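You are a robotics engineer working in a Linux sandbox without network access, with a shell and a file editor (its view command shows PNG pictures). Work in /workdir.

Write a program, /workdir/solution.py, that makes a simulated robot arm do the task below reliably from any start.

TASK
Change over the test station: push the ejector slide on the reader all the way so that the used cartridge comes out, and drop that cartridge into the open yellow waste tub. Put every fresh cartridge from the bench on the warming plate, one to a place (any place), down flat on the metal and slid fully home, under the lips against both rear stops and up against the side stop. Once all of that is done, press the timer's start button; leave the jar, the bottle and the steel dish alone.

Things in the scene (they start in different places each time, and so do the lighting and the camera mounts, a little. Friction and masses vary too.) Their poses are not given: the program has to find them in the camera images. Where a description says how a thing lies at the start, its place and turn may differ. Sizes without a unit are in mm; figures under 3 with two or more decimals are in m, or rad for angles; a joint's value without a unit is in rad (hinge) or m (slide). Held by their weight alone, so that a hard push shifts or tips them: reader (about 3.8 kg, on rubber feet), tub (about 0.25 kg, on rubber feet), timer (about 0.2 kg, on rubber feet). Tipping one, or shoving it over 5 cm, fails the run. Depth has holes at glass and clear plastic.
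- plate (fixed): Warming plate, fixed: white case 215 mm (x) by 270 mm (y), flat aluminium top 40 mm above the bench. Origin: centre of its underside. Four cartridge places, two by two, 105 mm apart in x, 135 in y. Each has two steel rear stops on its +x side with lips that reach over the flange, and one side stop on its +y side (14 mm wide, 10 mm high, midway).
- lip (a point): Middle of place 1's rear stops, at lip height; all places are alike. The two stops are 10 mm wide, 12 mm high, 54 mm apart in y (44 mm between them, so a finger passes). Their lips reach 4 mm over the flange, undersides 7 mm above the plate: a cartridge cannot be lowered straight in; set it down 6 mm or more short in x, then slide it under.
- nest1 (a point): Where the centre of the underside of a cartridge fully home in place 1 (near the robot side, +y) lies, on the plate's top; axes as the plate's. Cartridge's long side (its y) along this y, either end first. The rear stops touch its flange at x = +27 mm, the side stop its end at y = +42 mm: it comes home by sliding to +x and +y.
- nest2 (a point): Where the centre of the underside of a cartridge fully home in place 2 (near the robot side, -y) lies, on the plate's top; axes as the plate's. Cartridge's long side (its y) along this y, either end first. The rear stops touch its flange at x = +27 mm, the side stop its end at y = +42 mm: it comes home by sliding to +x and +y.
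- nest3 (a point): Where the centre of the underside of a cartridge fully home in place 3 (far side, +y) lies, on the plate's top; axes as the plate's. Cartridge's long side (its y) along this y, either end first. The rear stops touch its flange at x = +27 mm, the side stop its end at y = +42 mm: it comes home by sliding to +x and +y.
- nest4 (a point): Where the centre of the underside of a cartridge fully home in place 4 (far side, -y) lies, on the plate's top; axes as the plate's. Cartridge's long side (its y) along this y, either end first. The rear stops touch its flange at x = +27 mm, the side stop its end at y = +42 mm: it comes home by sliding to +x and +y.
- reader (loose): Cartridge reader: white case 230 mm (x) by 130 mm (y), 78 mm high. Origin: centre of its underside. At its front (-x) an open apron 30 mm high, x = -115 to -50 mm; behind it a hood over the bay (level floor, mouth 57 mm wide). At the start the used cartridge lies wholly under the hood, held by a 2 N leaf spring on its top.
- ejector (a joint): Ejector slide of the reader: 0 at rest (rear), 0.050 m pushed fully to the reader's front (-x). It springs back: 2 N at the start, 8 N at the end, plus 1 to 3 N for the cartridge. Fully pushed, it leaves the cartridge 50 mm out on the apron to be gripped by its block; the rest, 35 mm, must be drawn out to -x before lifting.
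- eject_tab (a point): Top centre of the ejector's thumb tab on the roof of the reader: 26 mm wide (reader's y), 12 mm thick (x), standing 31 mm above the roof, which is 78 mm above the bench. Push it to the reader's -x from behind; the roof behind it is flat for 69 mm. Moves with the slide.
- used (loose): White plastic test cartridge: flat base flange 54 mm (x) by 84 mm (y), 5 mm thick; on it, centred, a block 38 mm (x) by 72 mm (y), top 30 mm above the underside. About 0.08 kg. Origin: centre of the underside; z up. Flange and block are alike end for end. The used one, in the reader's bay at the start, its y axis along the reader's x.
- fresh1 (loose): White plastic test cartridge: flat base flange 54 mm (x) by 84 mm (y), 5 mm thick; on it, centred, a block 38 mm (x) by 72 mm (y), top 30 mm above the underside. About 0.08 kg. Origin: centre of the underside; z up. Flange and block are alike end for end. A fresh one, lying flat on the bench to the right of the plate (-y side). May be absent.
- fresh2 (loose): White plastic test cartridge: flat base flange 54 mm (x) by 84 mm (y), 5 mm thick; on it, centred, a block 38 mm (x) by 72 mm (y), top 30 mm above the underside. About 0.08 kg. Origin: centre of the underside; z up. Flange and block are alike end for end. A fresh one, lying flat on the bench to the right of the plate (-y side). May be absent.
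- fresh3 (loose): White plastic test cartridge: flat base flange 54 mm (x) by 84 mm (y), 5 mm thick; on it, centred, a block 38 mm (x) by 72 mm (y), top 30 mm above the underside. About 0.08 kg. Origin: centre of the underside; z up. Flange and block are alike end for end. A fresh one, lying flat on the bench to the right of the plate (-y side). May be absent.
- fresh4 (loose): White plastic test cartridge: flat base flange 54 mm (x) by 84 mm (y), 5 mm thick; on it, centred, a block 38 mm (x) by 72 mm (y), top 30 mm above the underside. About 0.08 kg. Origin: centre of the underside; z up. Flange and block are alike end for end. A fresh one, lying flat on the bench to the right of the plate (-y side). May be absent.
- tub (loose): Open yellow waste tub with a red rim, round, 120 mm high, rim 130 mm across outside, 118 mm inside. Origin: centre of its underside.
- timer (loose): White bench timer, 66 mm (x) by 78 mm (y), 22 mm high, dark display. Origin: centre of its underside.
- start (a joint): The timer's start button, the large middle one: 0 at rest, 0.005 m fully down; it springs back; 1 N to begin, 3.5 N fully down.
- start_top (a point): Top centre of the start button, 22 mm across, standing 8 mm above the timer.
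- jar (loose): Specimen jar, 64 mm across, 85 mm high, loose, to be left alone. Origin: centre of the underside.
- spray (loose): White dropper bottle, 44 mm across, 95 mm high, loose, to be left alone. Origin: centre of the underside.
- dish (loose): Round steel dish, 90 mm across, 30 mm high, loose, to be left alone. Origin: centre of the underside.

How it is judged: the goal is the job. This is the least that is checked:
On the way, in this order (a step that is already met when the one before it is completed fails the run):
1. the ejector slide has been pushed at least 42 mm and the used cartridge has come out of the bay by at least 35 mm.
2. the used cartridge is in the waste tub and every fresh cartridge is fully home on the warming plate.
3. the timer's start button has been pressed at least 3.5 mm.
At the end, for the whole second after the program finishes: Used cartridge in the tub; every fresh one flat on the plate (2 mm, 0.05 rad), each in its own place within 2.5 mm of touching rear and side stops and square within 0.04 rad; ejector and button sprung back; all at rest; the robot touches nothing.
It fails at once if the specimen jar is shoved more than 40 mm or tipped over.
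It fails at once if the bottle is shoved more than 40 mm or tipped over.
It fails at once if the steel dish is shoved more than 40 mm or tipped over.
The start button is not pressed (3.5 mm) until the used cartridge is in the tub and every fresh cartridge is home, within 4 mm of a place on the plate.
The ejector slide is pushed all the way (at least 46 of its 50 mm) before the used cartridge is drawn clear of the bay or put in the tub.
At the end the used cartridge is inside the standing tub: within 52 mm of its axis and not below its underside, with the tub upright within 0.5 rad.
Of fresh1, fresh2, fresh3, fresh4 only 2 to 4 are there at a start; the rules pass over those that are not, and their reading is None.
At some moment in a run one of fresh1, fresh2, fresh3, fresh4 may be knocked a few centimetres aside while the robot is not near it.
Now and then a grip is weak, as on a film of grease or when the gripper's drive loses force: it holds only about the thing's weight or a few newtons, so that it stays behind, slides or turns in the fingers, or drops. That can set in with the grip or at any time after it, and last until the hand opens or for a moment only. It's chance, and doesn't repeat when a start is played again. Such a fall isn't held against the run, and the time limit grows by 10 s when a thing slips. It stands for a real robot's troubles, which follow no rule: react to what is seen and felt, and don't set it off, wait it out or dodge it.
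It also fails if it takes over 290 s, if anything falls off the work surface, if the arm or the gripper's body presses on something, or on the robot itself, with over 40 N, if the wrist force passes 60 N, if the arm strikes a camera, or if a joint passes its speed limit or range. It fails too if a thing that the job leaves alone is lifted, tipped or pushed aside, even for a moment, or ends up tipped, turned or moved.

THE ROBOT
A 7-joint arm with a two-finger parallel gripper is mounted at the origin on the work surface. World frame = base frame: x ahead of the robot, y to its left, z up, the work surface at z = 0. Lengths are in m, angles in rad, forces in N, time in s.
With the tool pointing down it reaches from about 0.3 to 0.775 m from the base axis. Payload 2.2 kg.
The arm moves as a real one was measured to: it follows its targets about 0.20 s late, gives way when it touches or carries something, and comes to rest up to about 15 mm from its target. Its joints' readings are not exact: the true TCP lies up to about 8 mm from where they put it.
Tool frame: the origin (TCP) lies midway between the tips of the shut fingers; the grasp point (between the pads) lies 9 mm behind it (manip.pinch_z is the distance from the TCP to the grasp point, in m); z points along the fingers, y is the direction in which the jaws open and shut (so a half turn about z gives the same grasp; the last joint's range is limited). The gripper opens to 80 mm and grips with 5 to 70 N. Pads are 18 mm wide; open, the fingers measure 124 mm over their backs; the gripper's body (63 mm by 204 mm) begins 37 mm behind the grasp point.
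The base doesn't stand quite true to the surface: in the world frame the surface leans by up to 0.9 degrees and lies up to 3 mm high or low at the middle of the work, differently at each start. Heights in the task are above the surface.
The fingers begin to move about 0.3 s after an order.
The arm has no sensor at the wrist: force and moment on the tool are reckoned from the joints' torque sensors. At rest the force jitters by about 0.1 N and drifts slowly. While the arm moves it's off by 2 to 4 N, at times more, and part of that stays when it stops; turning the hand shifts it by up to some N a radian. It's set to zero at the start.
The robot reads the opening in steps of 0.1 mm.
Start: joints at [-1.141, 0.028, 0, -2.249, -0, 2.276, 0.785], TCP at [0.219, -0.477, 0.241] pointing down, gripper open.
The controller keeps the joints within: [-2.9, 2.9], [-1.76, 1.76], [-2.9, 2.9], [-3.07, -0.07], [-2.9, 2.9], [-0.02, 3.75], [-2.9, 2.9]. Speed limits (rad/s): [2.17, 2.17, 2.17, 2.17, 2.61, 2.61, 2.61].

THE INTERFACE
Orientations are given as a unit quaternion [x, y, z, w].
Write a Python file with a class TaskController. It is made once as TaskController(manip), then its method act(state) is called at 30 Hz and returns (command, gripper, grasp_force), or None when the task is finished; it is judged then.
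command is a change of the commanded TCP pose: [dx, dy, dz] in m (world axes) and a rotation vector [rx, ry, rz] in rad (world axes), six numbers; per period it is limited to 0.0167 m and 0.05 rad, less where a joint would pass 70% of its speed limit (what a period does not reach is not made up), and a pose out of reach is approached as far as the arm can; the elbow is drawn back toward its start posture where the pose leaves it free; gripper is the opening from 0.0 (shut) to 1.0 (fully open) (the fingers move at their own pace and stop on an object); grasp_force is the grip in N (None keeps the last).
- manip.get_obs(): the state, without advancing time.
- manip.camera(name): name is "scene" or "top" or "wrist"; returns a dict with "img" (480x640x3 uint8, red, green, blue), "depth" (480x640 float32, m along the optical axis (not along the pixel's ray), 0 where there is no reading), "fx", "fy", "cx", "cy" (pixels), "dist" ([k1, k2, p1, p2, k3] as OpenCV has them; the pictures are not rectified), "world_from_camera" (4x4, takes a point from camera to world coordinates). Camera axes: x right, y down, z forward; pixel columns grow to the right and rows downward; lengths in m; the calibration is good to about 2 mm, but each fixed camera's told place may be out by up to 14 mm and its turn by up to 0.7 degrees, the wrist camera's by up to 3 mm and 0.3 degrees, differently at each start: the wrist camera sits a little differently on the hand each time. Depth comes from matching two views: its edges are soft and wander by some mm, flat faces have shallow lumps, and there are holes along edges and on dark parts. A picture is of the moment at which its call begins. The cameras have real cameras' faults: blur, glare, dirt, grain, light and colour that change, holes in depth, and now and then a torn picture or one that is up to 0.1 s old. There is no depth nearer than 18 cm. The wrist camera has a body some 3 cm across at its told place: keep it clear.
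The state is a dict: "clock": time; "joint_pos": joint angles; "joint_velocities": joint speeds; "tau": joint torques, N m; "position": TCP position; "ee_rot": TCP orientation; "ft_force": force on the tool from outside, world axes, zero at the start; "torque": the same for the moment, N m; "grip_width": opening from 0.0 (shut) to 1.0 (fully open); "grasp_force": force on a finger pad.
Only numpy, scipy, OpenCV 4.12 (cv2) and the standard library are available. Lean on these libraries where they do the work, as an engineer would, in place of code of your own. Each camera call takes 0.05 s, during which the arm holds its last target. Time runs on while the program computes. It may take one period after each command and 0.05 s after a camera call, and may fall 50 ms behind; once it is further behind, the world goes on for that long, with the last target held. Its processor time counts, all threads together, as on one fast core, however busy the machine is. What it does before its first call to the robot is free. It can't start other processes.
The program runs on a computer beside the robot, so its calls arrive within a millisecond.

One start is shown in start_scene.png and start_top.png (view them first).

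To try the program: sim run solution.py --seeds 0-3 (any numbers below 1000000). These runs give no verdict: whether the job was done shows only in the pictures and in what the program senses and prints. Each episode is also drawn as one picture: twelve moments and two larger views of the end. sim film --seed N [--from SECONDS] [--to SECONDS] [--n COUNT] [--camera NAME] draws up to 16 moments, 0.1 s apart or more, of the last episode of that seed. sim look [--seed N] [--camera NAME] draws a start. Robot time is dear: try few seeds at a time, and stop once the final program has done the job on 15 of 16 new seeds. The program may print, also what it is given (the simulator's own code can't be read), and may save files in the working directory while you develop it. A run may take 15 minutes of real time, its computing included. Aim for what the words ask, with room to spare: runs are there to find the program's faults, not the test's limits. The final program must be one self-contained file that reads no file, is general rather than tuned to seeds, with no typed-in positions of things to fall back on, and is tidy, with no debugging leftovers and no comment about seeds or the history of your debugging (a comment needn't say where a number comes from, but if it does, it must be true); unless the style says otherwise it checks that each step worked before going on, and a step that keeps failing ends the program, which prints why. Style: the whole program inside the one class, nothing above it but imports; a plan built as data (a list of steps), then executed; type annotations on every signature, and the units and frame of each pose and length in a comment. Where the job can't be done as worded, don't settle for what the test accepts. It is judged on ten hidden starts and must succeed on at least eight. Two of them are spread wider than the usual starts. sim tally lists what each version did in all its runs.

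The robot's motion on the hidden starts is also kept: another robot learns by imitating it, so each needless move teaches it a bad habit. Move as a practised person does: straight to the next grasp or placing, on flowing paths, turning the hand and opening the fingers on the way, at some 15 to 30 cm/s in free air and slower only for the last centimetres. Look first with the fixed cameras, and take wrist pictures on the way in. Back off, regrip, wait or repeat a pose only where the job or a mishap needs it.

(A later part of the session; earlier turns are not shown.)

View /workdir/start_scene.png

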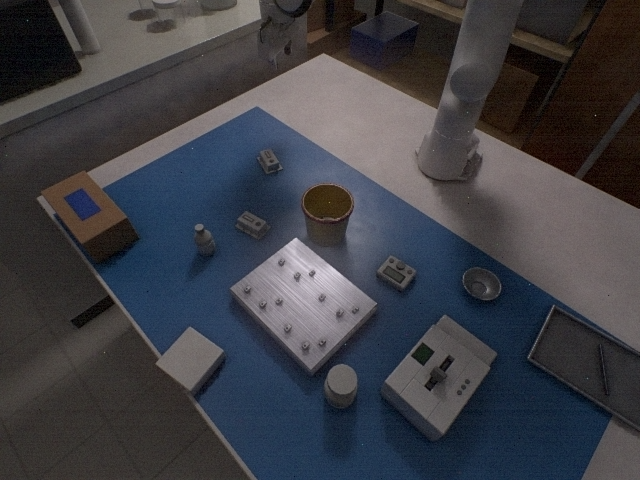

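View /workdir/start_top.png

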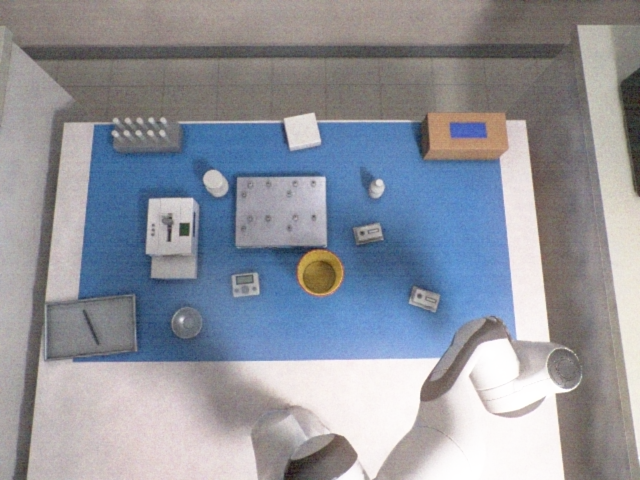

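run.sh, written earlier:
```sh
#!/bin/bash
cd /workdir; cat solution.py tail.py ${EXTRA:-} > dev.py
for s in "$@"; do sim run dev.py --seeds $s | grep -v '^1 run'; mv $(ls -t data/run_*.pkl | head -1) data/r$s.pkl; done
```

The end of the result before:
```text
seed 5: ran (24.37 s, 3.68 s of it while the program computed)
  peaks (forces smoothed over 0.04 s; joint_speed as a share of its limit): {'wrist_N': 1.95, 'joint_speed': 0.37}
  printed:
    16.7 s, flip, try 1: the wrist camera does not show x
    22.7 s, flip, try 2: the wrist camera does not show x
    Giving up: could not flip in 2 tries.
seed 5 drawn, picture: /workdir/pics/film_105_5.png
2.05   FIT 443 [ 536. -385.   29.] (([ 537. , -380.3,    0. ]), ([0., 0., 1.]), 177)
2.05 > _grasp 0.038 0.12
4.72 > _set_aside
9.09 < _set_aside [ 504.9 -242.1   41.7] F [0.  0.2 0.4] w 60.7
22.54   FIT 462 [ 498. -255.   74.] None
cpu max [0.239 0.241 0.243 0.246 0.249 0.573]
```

```bash
cd /workdir && cat -n solution.py | sed -n 1,520p
```

```bash
cd /workdir && cat -n solution.py | sed -n 520,1000p
```

```bash
cd /workdir && cat -n solution.py | sed -n 1000,1500p; cat flip.py; cat run.sh; cat tail.py
```

```text
     1	import contextlib
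     2	import functools
     3	import itertools
     4	from collections import deque
     5	from typing import Any, Callable, Generator, Iterator, NamedTuple, Optional, Sequence
     6	
     7	import cv2
     8	import numpy as np
     9	from scipy.optimize import least_squares
    10	from scipy.spatial.transform import Rotation
    11	
    12	
    13	class TaskController:
    14	    """Changes over the test station: eject, discard, load the plate, start the timer.
    15	
    16	    Units are m, rad, s and N throughout. Frames:
    17	      world  the robot's base frame, as its joint readings have it.
    18	      bench  x and y as the top camera saw them at the start, z the height above the bench. Each
    19	             wrist sighting ties it to the world frame anew, which cancels the arm's errors nearby.
    20	      tool   origin at the TCP, z along the fingers, y the way the jaws move.
    21	    A "frame" is a 4x4 transform; a thing's frame has the origin and axes of the task description.
    22	    A "pose" is the hand's [x, y, z, tilt about x, tilt about y, yaw]; zero tilt points straight down.
    23	    Frames and poses are in the bench frame unless noted. Steps are generators: one yield per period.
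    24	    """
    25	
    26	    Script = Generator[None, None, Any]
    27	
    28	    class Mishap(Exception):
    29	        """A step did not have the effect it should have had."""
    30	
    31	    class Step(NamedTuple):
    32	        name: str
    33	        run: Callable[[], Generator]
    34	        tries: int
    35	
    36	    class Face(NamedTuple):
    37	        """A level rectangle on a thing, in that thing's frame (m)."""
    38	        x: float       # centre
    39	        length: float  # along x
    40	        width: float   # along y
    41	        height: float
    42	        drop: float    # how far below the face its outline is traced
    43	
    44	    class View(NamedTuple):
    45	        """A depth picture as heights above the bench."""
    46	        height: np.ndarray      # per pixel (m), NaN where there is no reading
    47	        projection: np.ndarray  # 3x4, bench point (m) to pixel
    48	        eye: np.ndarray         # camera position, bench frame (m)
    49	        level: np.ndarray       # the bench in the world frame (m): z = level . (x, y, 1)
    50	
    51	    class Grip(NamedTuple):
    52	        hand: np.ndarray  # tool frame in the cartridge's frame
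    53	        width: float      # of the block between the pads (m)
    54	        opening: float    # of the jaws on the way in (m)
    55	        cost: float       # handicap against the plainest grip, as metres of travel
    56	
    57	    class Job(NamedTuple):
    58	        cartridge: np.ndarray  # its frame
    59	        grip: "TaskController.Grip"
    60	        place: Optional[int]
    61	
    62	    # Things, each in its own frame (m).
    63	    PLATE = Face(0.0, 0.210, 0.265, 0.040, 0.014)  # the aluminium top, a little inside the case
    64	    ROOF = Face(0.0325, 0.165, 0.130, 0.078, 0.020)
    65	    APRON = Face(-0.0825, 0.065, 0.130, 0.030, 0.012)
    66	    TAB = Face(0.040, 0.012, 0.026, 0.109, 0.012)
    67	    TIMER = Face(0.0, 0.066, 0.078, 0.022, 0.010)
    68	    BLOCK = Face(0.0, 0.038, 0.072, 0.030, 0.011)
    69	    FLANGE = Face(0.0, 0.054, 0.084, 0.005, 0.002)
    70	    PLACES = ((-0.056, 0.0643), (-0.056, -0.0707), (0.049, 0.0643), (0.049, -0.0707))  # plate frame
    71	    STOPS = ((0.030, 0.027), (0.030, -0.027), (0.0, 0.046))  # centres, from a place's centre
    72	    STOP = Face(0.0, 0.014, 0.010, 0.012, 0.005)
    73	    STROKE = 0.050      # of the ejector
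    74	    EJECTED_X = -0.058  # centre of the used cartridge after a full stroke, reader frame
    75	    BUTTON_X, BUTTON_RADIUS, BUTTON_TOP, BUTTON_TRAVEL = -0.017, 0.011, 0.030, 0.005
    76	    TUB_RADIUS, TUB_HEIGHT = 0.065, 0.120
    77	
    78	    # The arm and the hand.
    79	    SHOULDER = (0.0, 0.0, 0.333)  # world frame (m)
    80	    EASY_REACH = 0.71      # from the shoulder to the top of the wrist (m)
    81	    MAX_OPENING = 0.080    # m
    82	    GRIP_FORCE = 40.0      # N
    83	    GRIP_HEIGHT = 0.015    # TCP above a held cartridge's underside (m)
    84	    ROLL = np.radians(68)  # by which a fallen cartridge is turned in one go (rad)
    85	
    86	    # The cameras.
    87	    LOOK_RANGE = 0.095    # TCP above a face for the wrist camera to read its depth (m)
    88	    SEARCH_HEIGHT = 0.19  # TCP above the bench when looking for a stray cartridge (m)
    89	    FINGERTIPS = (326.3, 329.0, 182.7)  # the open tips in the average wrist picture: column, row, gap (pixels)
    90	    FIXED_PRECISION = {"top": 0.010, "scene": 0.0045}  # least shift that each camera can be trusted on (m)
    91	
    92	    # Motion.
    93	    PERIOD = 1 / 30  # s
    94	    LAG = 0.23       # of the arm behind its target (s)
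    95	    SMOOTHING = 10   # periods over which a route is averaged, which rounds its corners
    96	    CRUISE, APPROACH, CREEP = 0.25, 0.15, 0.035  # m/s
    97	    TURN_RATES = (0.6, 0.6, 1.2)  # of the tilts and the yaw (rad/s)
    98	    GAIN_P, GAIN_I, GAIN_D = 0.45, 4.0, 0.035  # on the tracking error (1, 1/s, s)
    99	    GIVE = 0.001       # how far the hand yields across a guided motion (m/N)
   100	    BUMP_FORCE = 16.0  # sudden force that stops a free move (N)
   101	    JAM_FORCE = 32.0   # force that stops a move in contact (N)
   102	    SET_DOWN = (-0.013, -0.007)  # where a cartridge is set down, from its place, plate axes (m)
   103	
   104	    # Obstacle map, bench frame (m): rows run along x, columns along y.
   105	    MAP_ORIGIN, MAP_SHAPE, CELL = (0.15, -0.62), (185, 300), 0.004
   106	    PATH_MARGIN = 0.020       # kept beside and above obstacles when travelling (m)
   107	    WANTED_CLEARANCE = 0.020  # beside the hand at a grip; less than this costs extra (m)
   108	    COLLISION_COST = 7.0      # cost (m of travel) above which a move would touch something
   109	
   110	    def __init__(self, manip: Any) -> None:
   111	        self.manip = manip
   112	        self.plan = [
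   113	            self.Step("survey the bench", self._survey, 3),
   114	            self.Step("push the ejector", self._eject, 3),
   115	            self.Step("drop the used cartridge in the tub", self._discard, 5),
   116	            self.Step("load the warming plate", self._load_plate, 8),
   117	            self.Step("press the start button", self._start_timer, 5),
   118	            self.Step("leave the plate in order", self._last_check, 4),
   119	        ]
   120	        self.script = self._execute()
   121	        self.grips = self._list_grips()
   122	
   123	        self.level = np.zeros(3)  # the bench in the world frame (m): z = level . (x, y, 1)
   124	        self.slope = np.zeros(2)  # its slope along x and y as the fixed cameras see it
   125	        self.shift = np.zeros(2)  # world x, y minus bench x, y (m)
   126	        self.mount = np.zeros(3)  # correction of the wrist camera's told place, camera axes (m)
   127	        self.fixed_shift: dict[str, np.ndarray] = {}  # as self.shift, for each fixed camera
   128	        self.plate = self.reader = self.timer = self.tub = np.eye(4)  # frames
   129	        self.fixtures = np.zeros(self.MAP_SHAPE, np.float32)  # heights of all but cartridges (m)
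   130	        self.count = 0                          # of the fresh cartridges
   131	        self.loose: list[np.ndarray] = []       # frames of the fresh cartridges still to be placed
   132	        self.filled: list[int] = []             # places that hold a cartridge
   133	        self.used: Optional[np.ndarray] = None  # frame of the used cartridge while it lies in view
   134	        self.whereabouts = np.zeros(2)          # x, y last known of the cartridge in question (m)
   135	        self.bench_rechecked = False
   136	        self.last_view: Optional[TaskController.View] = None  # the wrist view of the latest sighting
   137	        self.held: Optional[TaskController.Grip] = None       # the grip on the cartridge in hand
   138	
   139	        self.state: dict = {}
   140	        self.opening = self.MAX_OPENING  # ordered (m)
   141	        self.force = np.zeros(3)         # on the tool, world axes (N)
   142	        self.tare = np.zeros(3)          # slow average of the force: its reading without contact (N)
   143	        self.in_contact = False          # freezes the tare and raises the force limit
   144	        self.route: deque = deque()      # (pose, speed in m/s) still to be passed
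   145	        self.carrot = np.zeros(6)        # pose that runs along the route
   146	        self.recent: deque = deque(maxlen=self.SMOOTHING)  # carrots, world frame
   147	        self.history: deque = deque(maxlen=20)             # (time, smoothed carrot), world frame
   148	        self.track: deque = deque(maxlen=6)                # latest measured poses, world frame
   149	        self.target = np.zeros(6)        # commanded pose, world frame
   150	        self.trim = np.zeros(6)          # feedback added to the smoothed carrot, world frame
   151	        self.free_trim = np.zeros(6)     # its slow average out of contact
   152	        self.error = np.zeros(6)         # tracking error in the last period, world frame
   153	        self.drift = np.zeros(6)         # its change over that period
   154	        self.guide: Optional[np.ndarray] = None  # direction of a motion that a thing guides
   155	        self.pushes: list[tuple[np.ndarray, float]] = []  # (direction, N) under force control
   156	
   157	    def act(self, state: dict) -> Optional[tuple[np.ndarray, float, float]]:
   158	        """One period: the change of the commanded pose (m, rad, world axes), the opening and the grip (N)."""
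   159	        self._sense(state)
   160	        try:
   161	            next(self.script)
   162	        except StopIteration:
   163	            return None
   164	        return self._servo(), self.opening / self.MAX_OPENING, self.GRIP_FORCE
   165	
   166	    # ------------------------------------------------------------------ the steps
   167	
   168	    def _execute(self) -> Script:
   169	        """Runs the plan. A step that fails is tried again; one that keeps failing ends the run."""
   170	        for step in self.plan:
   171	            for attempt in range(1, step.tries + 1):
   172	                try:
   173	                    yield from step.run()
   174	                    break
   175	                except self.Mishap as mishap:
   176	                    print(f"{self.state['clock']:.1f} s, {step.name}, try {attempt}: {mishap}")
   177	                    yield from self._back_off()
   178	            else:
   179	                print(f"Giving up: could not {step.name} in {step.tries} tries.")
   180	                return
   181	        print(f"Done: used cartridge in the tub, {len(self.filled)} fresh ones home, timer started.")
   182	
   183	    def _survey(self) -> Script:
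   184	        """Finds everything with the fixed cameras, and calibrates the wrist camera."""
   185	        self._calibrate_wrist()
   186	        turns = np.radians(np.arange(-42, 43, 6))
   187	        plates = {}
   188	        for name in ("top", "scene"):
   189	            view = self._view(name, np.zeros(2))
   190	            plates[name] = self._refine([view], self._find([view], self.PLATE, turns, "plate"), self.PLATE)
   191	        self.plate = plates["top"]
   192	        self.fixed_shift = {name: (plate - self.plate)[:2, 3] for name, plate in plates.items()}
   193	        self.shift = self.fixed_shift["scene"] / 2
   194	        views = self._fixed_views()
   195	        self.level = np.mean([view.level for view in views], axis=0)
   196	        self.slope = self.level[:2]
   197	        self.reader = self._refine(views, self._find(views, self.ROOF, turns, "reader"), self.ROOF)
   198	        self.tub = self._find_tub(views)
   199	        self.timer = self._refine(views, self._find(views, self.TIMER, turns, "timer"), self.TIMER)
   200	        self.loose = self._bench_cartridges(views)
   201	        self.count = len(self.loose)
   202	        if not self.loose:
   203	            raise self.Mishap("no fresh cartridge is to be seen")
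   204	        self.fixtures = self._map_fixtures(views)
   205	        self.carrot = self._hand()
   206	        yield
   207	
   208	    def _eject(self) -> Script:
   209	        """Pushes the tab to its end stop with the shut fingers and sees the cartridge come out."""
   210	        start_x = self.TAB.x + 0.026  # TCP in the reader's frame (m), as is every x and z below
   211	        end_x = self.TAB.x + self.TAB.length / 2 + 0.007 - self.STROKE
   212	        push_z = self.ROOF.height + 0.019
   213	
   214	        def finger(x: float, z: float) -> np.ndarray:
   215	            return self._pose(self.reader @ self._frame(x, 0, z) @ self._pointing_down())
   216	
   217	        def finger_x() -> float:
   218	            return self._within(self.reader, self._hand())[0]
   219	
   220	        self.opening = 0.0
   221	        seen = yield from self._approach(
   222	            finger(start_x, self.ROOF.height + self.LOOK_RANGE + 0.01),
   223	            lambda view: self._trace(view, self.reader, self.ROOF, reach=0.028), "the reader")
   224	        self.reader = self._register(self.reader, seen)
   225	        self._go((finger(start_x, push_z + 0.02), self.APPROACH), (finger(start_x - 0.002, push_z), 0.10))
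   226	        yield from self._until(lambda: self._hand()[2] < push_z + 0.03 and self._width() < 0.003)
   227	
   228	        # Bearing slightly down on the tab, never up, keeps the reader's feet from sliding.
   229	        forward = -self.reader[:3, 0]
   230	        self.in_contact, self.guide = True, forward
   231	        self._go((finger(end_x + 0.006, push_z - 0.011), 0.07), (finger(end_x - 0.012, push_z - 0.012), 0.025))
   232	        yield from self._until(lambda: self._resistance(forward) > 18 or finger_x() < end_x - 0.008 or (
   233	            finger_x() < end_x + 0.004 and self._resistance(forward) > 8 and self._speed(forward) < 0.008))
   234	        self._halt()
   235	        if finger_x() > end_x + 0.008:
   236	            raise self.Mishap("the slide jammed short of its stop")
   237	
   238	        self._go((finger(finger_x() + 0.008, push_z), 0.08),
   239	                 (finger(finger_x() + 0.008, self.TAB.height + 0.030), self.APPROACH))
   240	        yield from self._until(lambda: not self.route)
   241	        grip = self._bay_grip()
   242	        hover = self._hover(self._ejected(), grip)
   243	        self._go((hover, self.APPROACH))
   244	        yield from self._until(lambda: self._hand()[2] > self.TAB.height)
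   245	        self.in_contact, self.opening = False, grip.opening
   246	        self.used = yield from self._sight(hover, self._see_ejected, "the used cartridge a full stroke out")
< truncated lines 247-285 >
...ge[:2, 3], planned.grip.opening
   286	            on_bench = self._lies_flat(planned.cartridge, 0.0)
   287	            see = self._see_cartridge if on_bench else self._see_stray
   288	            seen = yield from self._approach(self._hover(planned.cartridge, planned.grip),
   289	                                             lambda view: see(view, planned.cartridge), "the fresh cartridge")
   290	            if not on_bench and (plate := self._see_plate(self.last_view)) is not None:
   291	                self.plate = self._register(self.plate, plate)
   292	                cartridge = self.plate @ np.linalg.inv(plate) @ seen
   293	            else:
   294	                cartridge = self._register(planned.cartridge, seen, gate=0.018)
   295	            self.count = max(self.count, len(self.filled) + 1)
   296	            if self._upright(cartridge):
   297	                yield from self._load(self._choose_job([cartridge], planned.grip))
   298	            else:
   299	                yield from self._roll_over(cartridge)
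   300	        raise self.Mishap("the cartridges keep going astray")
   301	
   302	    def _load(self, job: Job) -> Script:
   303	        """Grips the cartridge under the hand, seats it in its place and sees that it is home."""
   304	        cartridge, grip, place = job
   305	        yield from self._grasp(cartridge, grip)
   306	        if self._started_place(cartridge) is not None:
   307	            yield from self._square_up(self._pose(self._set_down(place, cartridge) @ grip.hand)[5])
   308	        else:
   309	            if self._lies_flat(cartridge, self.PLATE.height):  # out from under any lip before lifting
   310	                self._go((self.carrot - np.r_[0.006 * self.plate[:3, 0], 0, 0, 0], self.CREEP))
   311	            hover = self._pose(self._set_down(place, cartridge) @ grip.hand)
   312	            hover[2] = self.PLATE.height + self.LOOK_RANGE
   313	            seen = yield from self._approach(hover, self._see_plate, "the plate")
   314	            self._forget_moved(self.last_view, seen, 0.004)
   315	            if self._blocked(self.last_view, seen, place):
   316	                raise self.Mishap("a stray cartridge is in the way")
   317	            self.plate = self._register(self.plate, seen)
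   318	            yield from self._touch_down(self._pose(self._set_down(place, cartridge) @ grip.hand))
   319	        yield from self._slide_home()
   320	        yield from self._let_go()
   321	        yield from self._check_home(place)
   322	
   323	    def _start_timer(self) -> Script:
   324	        """Presses the button to its stop with the shut fingers, then lifts the hand clear."""
   325	        yield from self._load_plate()  # has work only if the audit below has failed on an earlier try
   326	        button = self.timer @ self._frame(self.BUTTON_X, 0, self.BUTTON_TOP)
   327	        room = self._room(self._obstacles())
   328	        hands = [self._pose(button @ self._frame(yaw=yaw) @ self._pointing_down())
   329	                 for yaw in np.radians(np.arange(0, 360, 15))]
   330	        press = min(hands, key=lambda pose: 0.03 * abs(pose[5] - self.carrot[5])
   331	                    + self._crowding(room, self._matrix(pose), self._hand_points(None)))
   332	        self.opening = 0.0
   333	        seen = yield from self._approach(press + [0, 0, self.LOOK_RANGE + 0.01, 0, 0, 0],
   334	                                         self._see_button, "the start button")
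   335	        self._register(button, seen)
   336	        self._go((press + [0, 0, 0.012, 0, 0, 0], self.APPROACH))
   337	        yield from self._until(lambda: not self.route)
   338	        yield from self._audit()
   339	        yield from self._until(lambda: self._width() < 0.003)
   340	        self._go((press - [0, 0, 0.016, 0, 0, 0], 0.025))
   341	        down = np.array([0.0, 0.0, -1.0])
   342	        yield from self._until(lambda: self._hand()[2] < press[2] + 0.008)
   343	        self.in_contact = True
   344	        yield from self._until(lambda: self._resistance(down) > 4.0, 2.0)
   345	        bottomed = yield from self._push([(down, 7.0)])
   346	        depth = press[2] - self._hand()[2]
   347	        if not bottomed or abs(depth - self.BUTTON_TRAVEL) > 0.005:
   348	            raise self.Mishap(f"the button was not felt to bottom out ({1000 * depth:.1f} mm down)")
   349	        self._halt()
   350	        self._go((press + [0, 0, 0.07, 0, 0, 0], self.APPROACH))
   351	        yield from self._until(lambda: self._hand()[2] > press[2] + 0.062)
   352	
   353	    def _last_check(self) -> Script:
   354	        """Sees that every cartridge is still home, and puts back one that is not."""
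   355	        yield from self._load_plate()
   356	        yield from self._audit()
   357	
   358	    # ------------------------------------------------------------------ handling
   359	
   360	    def _approach(self, hover: np.ndarray, see: Callable[[View], Optional[np.ndarray]], what: str) -> Script:
   361	        """Travels towards the pose `hover` and returns the frame of the thing sighted on the way in."""
   362	        self._travel(hover)
   363	        return (yield from self._sight(hover, see, what))
   364	
   365	    def _sight(self, hover: np.ndarray, see: Callable[[View], Optional[np.ndarray]], what: str) -> Script:
   366	        """Takes wrist pictures as the hand nears the pose `hover`, and returns the frame `see` finds.
   367	
   368	        Two pictures have to agree, which weeds out stale and torn ones.
   369	        """
   370	        def in_sight() -> bool:
   371	            gap = self._hand() - hover
   372	            return np.linalg.norm(gap[:2]) < 0.07 and -0.012 < gap[2] < 0.06 and abs(gap[5]) < 0.25
   373	
   374	        yield from self._until(in_sight)
   375	        sightings = []
   376	        for picture in range(20):
   377	            if picture == 9:  # glare makes holes in the depth, and moves with the viewpoint
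   378	                self._go((hover + [-0.015, 0, 0.04, 0, 0, 0], 0.08))
   379	            view = self._view("wrist", self.shift)
   380	            frame = see(view)
   381	            if frame is not None:
   382	                spot = (self._world_from_bench(view.level, self.shift) @ frame)[:3, 3]
   383	                if any(np.linalg.norm(spot - earlier) < 0.002 for earlier in sightings):
   384	                    self.level, self.last_view = view.level, view
   385	                    return frame
   386	                sightings.append(spot)
   387	            yield
   388	            self._guard()
   389	        raise self.Mishap(f"the wrist camera does not show {what}")
   390	
   391	    def _grasp(self, cartridge: np.ndarray, grip: Grip) -> Script:
   392	        """Comes down on the cartridge from above and closes the jaws on its block."""
   393	        hand = cartridge @ grip.hand
   394	        pose = self._pose(hand)
   395	        back = np.r_[-hand[:3, 2], 0, 0, 0]
   396	        self.whereabouts, self.opening = cartridge[:2, 3], grip.opening
   397	        self._travel(pose + 0.065 * back, self.APPROACH)
   398	        self._go((pose + 0.024 * back, 0.11))
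   399	        slack = min((grip.opening - grip.width) / 2 - 0.0024, 0.007)
   400	
   401	        def lined_up() -> bool:
   402	            gap = self._within(hand, self._hand())
   403	            return (not self.route and abs(gap[1]) < slack and abs(gap[0]) < 0.010
   404	                    and abs(self._hand()[5] - pose[5]) < 0.08 and self._width() > grip.opening - 0.003)
   405	
   406	        yield from self._until(lined_up)
   407	        self._go((pose, 0.07))
   408	        yield from self._until(lambda: -self._within(hand, self._hand())[2] < 0.024)
   409	        self.in_contact = True
   410	        yield from self._until(lambda: self._resistance(hand[:3, 2]) > 7
   411	                               or -self._within(hand, self._hand())[2] < 0.006, 2.0)
   412	        if -self._within(hand, self._hand())[2] >= 0.006:
   413	            raise self.Mishap("a finger came down on something")
   414	        self.opening = 0.0
   415	        yield from self._until(lambda: self._width() < grip.width - 0.005 or (
   416	            self._width() < grip.width + 0.002 and self.state["grasp_force"] > self.GRIP_FORCE / 2), 1.2)
   417	        if abs(self._width() - grip.width) > 0.003:
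   418	            self.held = grip
   419	            raise self.Mishap(f"the jaws closed to {1000 * self._width():.0f} mm, not on the block")
   420	        self.held, self.in_contact = grip, False
   421	
   422	    def _draw_out(self, distance: float) -> Script:
   423	        """Draws the held cartridge `distance` (m) along the apron, which frees its block, then up and out.
   424	
   425	        The thin flange has room to rise in the bay's mouth, and so never overhangs the apron by much.
   426	        """
   427	        outward = np.r_[-self.reader[:3, 0], 0, 0, 0]
   428	        drawn = self.carrot + distance * outward + [0, 0, 0.002, 0, 0, 0]
   429	        self.in_contact, self.guide = True, outward[:3]
   430	        self._go((drawn, 0.07), (drawn + 0.018 * outward + [0, 0, 0.018, 0, 0, 0], 0.07))
   431	        yield from self._until(lambda: not self.route)
   432	        self.in_contact, self.guide = False, None
   433	
   434	    def _touch_down(self, pose: np.ndarray) -> Script:
   435	        """Lowers the held cartridge until it rests on the plate, where the hand should be at `pose`."""
   436	        down = np.array([0.0, 0.0, -1.0])
   437	        self._go((pose + [0, 0, 0.035, 0, 0, 0], self.APPROACH), (pose + [0, 0, 0.012, 0, 0, 0], 0.09),
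   438	                 (pose - [0, 0, 0.010, 0, 0, 0], self.CREEP))
   439	        yield from self._until(lambda: self._hand()[2] < pose[2] + 0.016)
   440	        self.in_contact = True
   441	        if not (yield from self._until(lambda: self._resistance(down) > 3.0, 2.0)):
   442	            raise self.Mishap("the cartridge did not meet the plate")
   443	        if self._hand()[2] > pose[2] + 0.0045:
   444	            yield from self._push([(down, 5.0)])
   445	            if self._hand()[2] > pose[2] + 0.0045:
   446	                raise self.Mishap("the cartridge is not flat on the plate")
   447	
   448	    def _square_up(self, yaw: float) -> Script:
   449	        """Turns the hand to `yaw` (rad) with the held cartridge on the plate, backing it off the stops a little."""
   450	        turn = yaw - self.carrot[5]
   451	        back = -0.04 * abs(turn) * (self.plate[:3, 0] + self.plate[:3, 1])
   452	        self.in_contact = True
   453	        self._go((self.carrot + np.r_[back, 0, 0, turn], self.CREEP))
   454	        yield from self._until(lambda: abs(self._hand()[5] - yaw) < 0.008, 1.5)
   455	
   456	    def _slide_home(self) -> Script:
   457	        """Keeps the held cartridge down and slides it against the side stop and the rear stops."""
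   458	        self.in_contact = True
   459	        down, rear, side = np.array([0.0, 0.0, -1.0]), self.plate[:3, 0], self.plate[:3, 1]
   460	        yield from self._push([(down, 3.5), (rear, 9.0), (side, 8.0)], travel=0.026)
   461	
   462	    def _let_go(self) -> Script:
   463	        """Eases off the stops while the jaws open, so that the hand does not jump."""
   464	        width, self.held = self.held.width, None
   465	        self.whereabouts, self.opening = self._hand()[:2], min(width + 0.016, self.MAX_OPENING)
   466	        self.pushes = [(direction, 1.5) for direction, _ in self.pushes]
   467	        yield from self._until(lambda: self._width() > width + 0.0005, 1.0)
   468	        self._hold_here()
   469	        yield from self._until(lambda: self._width() > width + 0.003, 1.0)
   470	
   471	    def _open_jaws(self) -> Script:
   472	        """Lets the held cartridge fall."""
   473	        self.whereabouts, self.opening, self.held = self._hand()[:2], self.held.opening, None
   474	        yield from self._until(lambda: self._width() > self.opening - 0.002, 1.5, guarded=False)
   475	
   476	    def _check_home(self, place: int) -> Script:
   477	        """Rises off the cartridge towards the next job, measuring it against its stops on the way."""
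   478	        look_height = self.PLATE.height + self.BLOCK.height + self.LOOK_RANGE
   479	        clear, top = self.carrot.copy(), self.carrot.copy()
   480	        onward = np.mean([thing[:2, 3] for thing in self.loose or [self.timer]], axis=0) - top[:2]
   481	        clear[2] += 0.04
   482	        top[:3] = *(top[:2] + 0.035 * onward / np.linalg.norm(onward)), look_height + 0.02
   483	        self._go((clear, self.APPROACH), (top, self.CRUISE))
   484	        yield from self._until(lambda: self._hand()[2] > clear[2] - 0.015)
   485	        self.in_contact = False
   486	        yield from self._until(lambda: self._hand()[2] > look_height - 0.012)
   487	        verdict = "cannot be seen in its place"
   488	        for _ in range(6):
   489	            view = self._view("wrist", self.shift)
   490	            plate = self._see_plate(view)
   491	            if plate is not None and (seating := self._seating(view, plate, place)) is not None:
   492	                x, y, z, turn = seating
   493	                if max(-x, -y, z) < 0.0018 and max(x, y) < 0.003 and abs(turn) < 0.03:
   494	                    self._forget_moved(view, plate, 0.003)
   495	                    self.filled.append(place)
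   496	                    return
   497	                verdict = f"is off by x {1000 * x:.1f}, y {1000 * y:.1f}, z {1000 * z:.1f} mm and {turn:.3f} rad"
   498	            yield
   499	        raise self.Mishap(f"the cartridge {verdict}")
   500	
   501	    def _audit(self) -> Script:
   502	        """Checks with the fixed cameras that no cartridge has left its place and, once, that none was overlooked."""
   503	        views = []
   504	        for name, shift in self.fixed_shift.items():
   505	            views.append(self._view(name, shift))
   506	            self._forget_moved(views[-1], self._trace(views[-1], self.plate, self.PLATE), self.FIXED_PRECISION[name])
   507	            yield
   508	        if not self.bench_rechecked:
   509	            self.loose, self.bench_rechecked = self._bench_cartridges(views), True
   510	        if self.loose or len(self.filled) < self.count:
   511	            raise self.Mishap("a fresh cartridge is out of place")
   512	
   513	    # ------------------------------------------------------------------ after a mishap
   514	
   515	    def _back_off(self) -> Script:
   516	        """Stops, gets rid of what the hand holds and starts it straight up."""
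   517	        self._halt()
   518	        if self.held is not None and not self.in_contact and not self._slipped():
   519	            with contextlib.suppress(self.Mishap):
   520	                yield from self._set_aside(self._free_spot([(self._carried(), self.held, 0.0)])[1])
```

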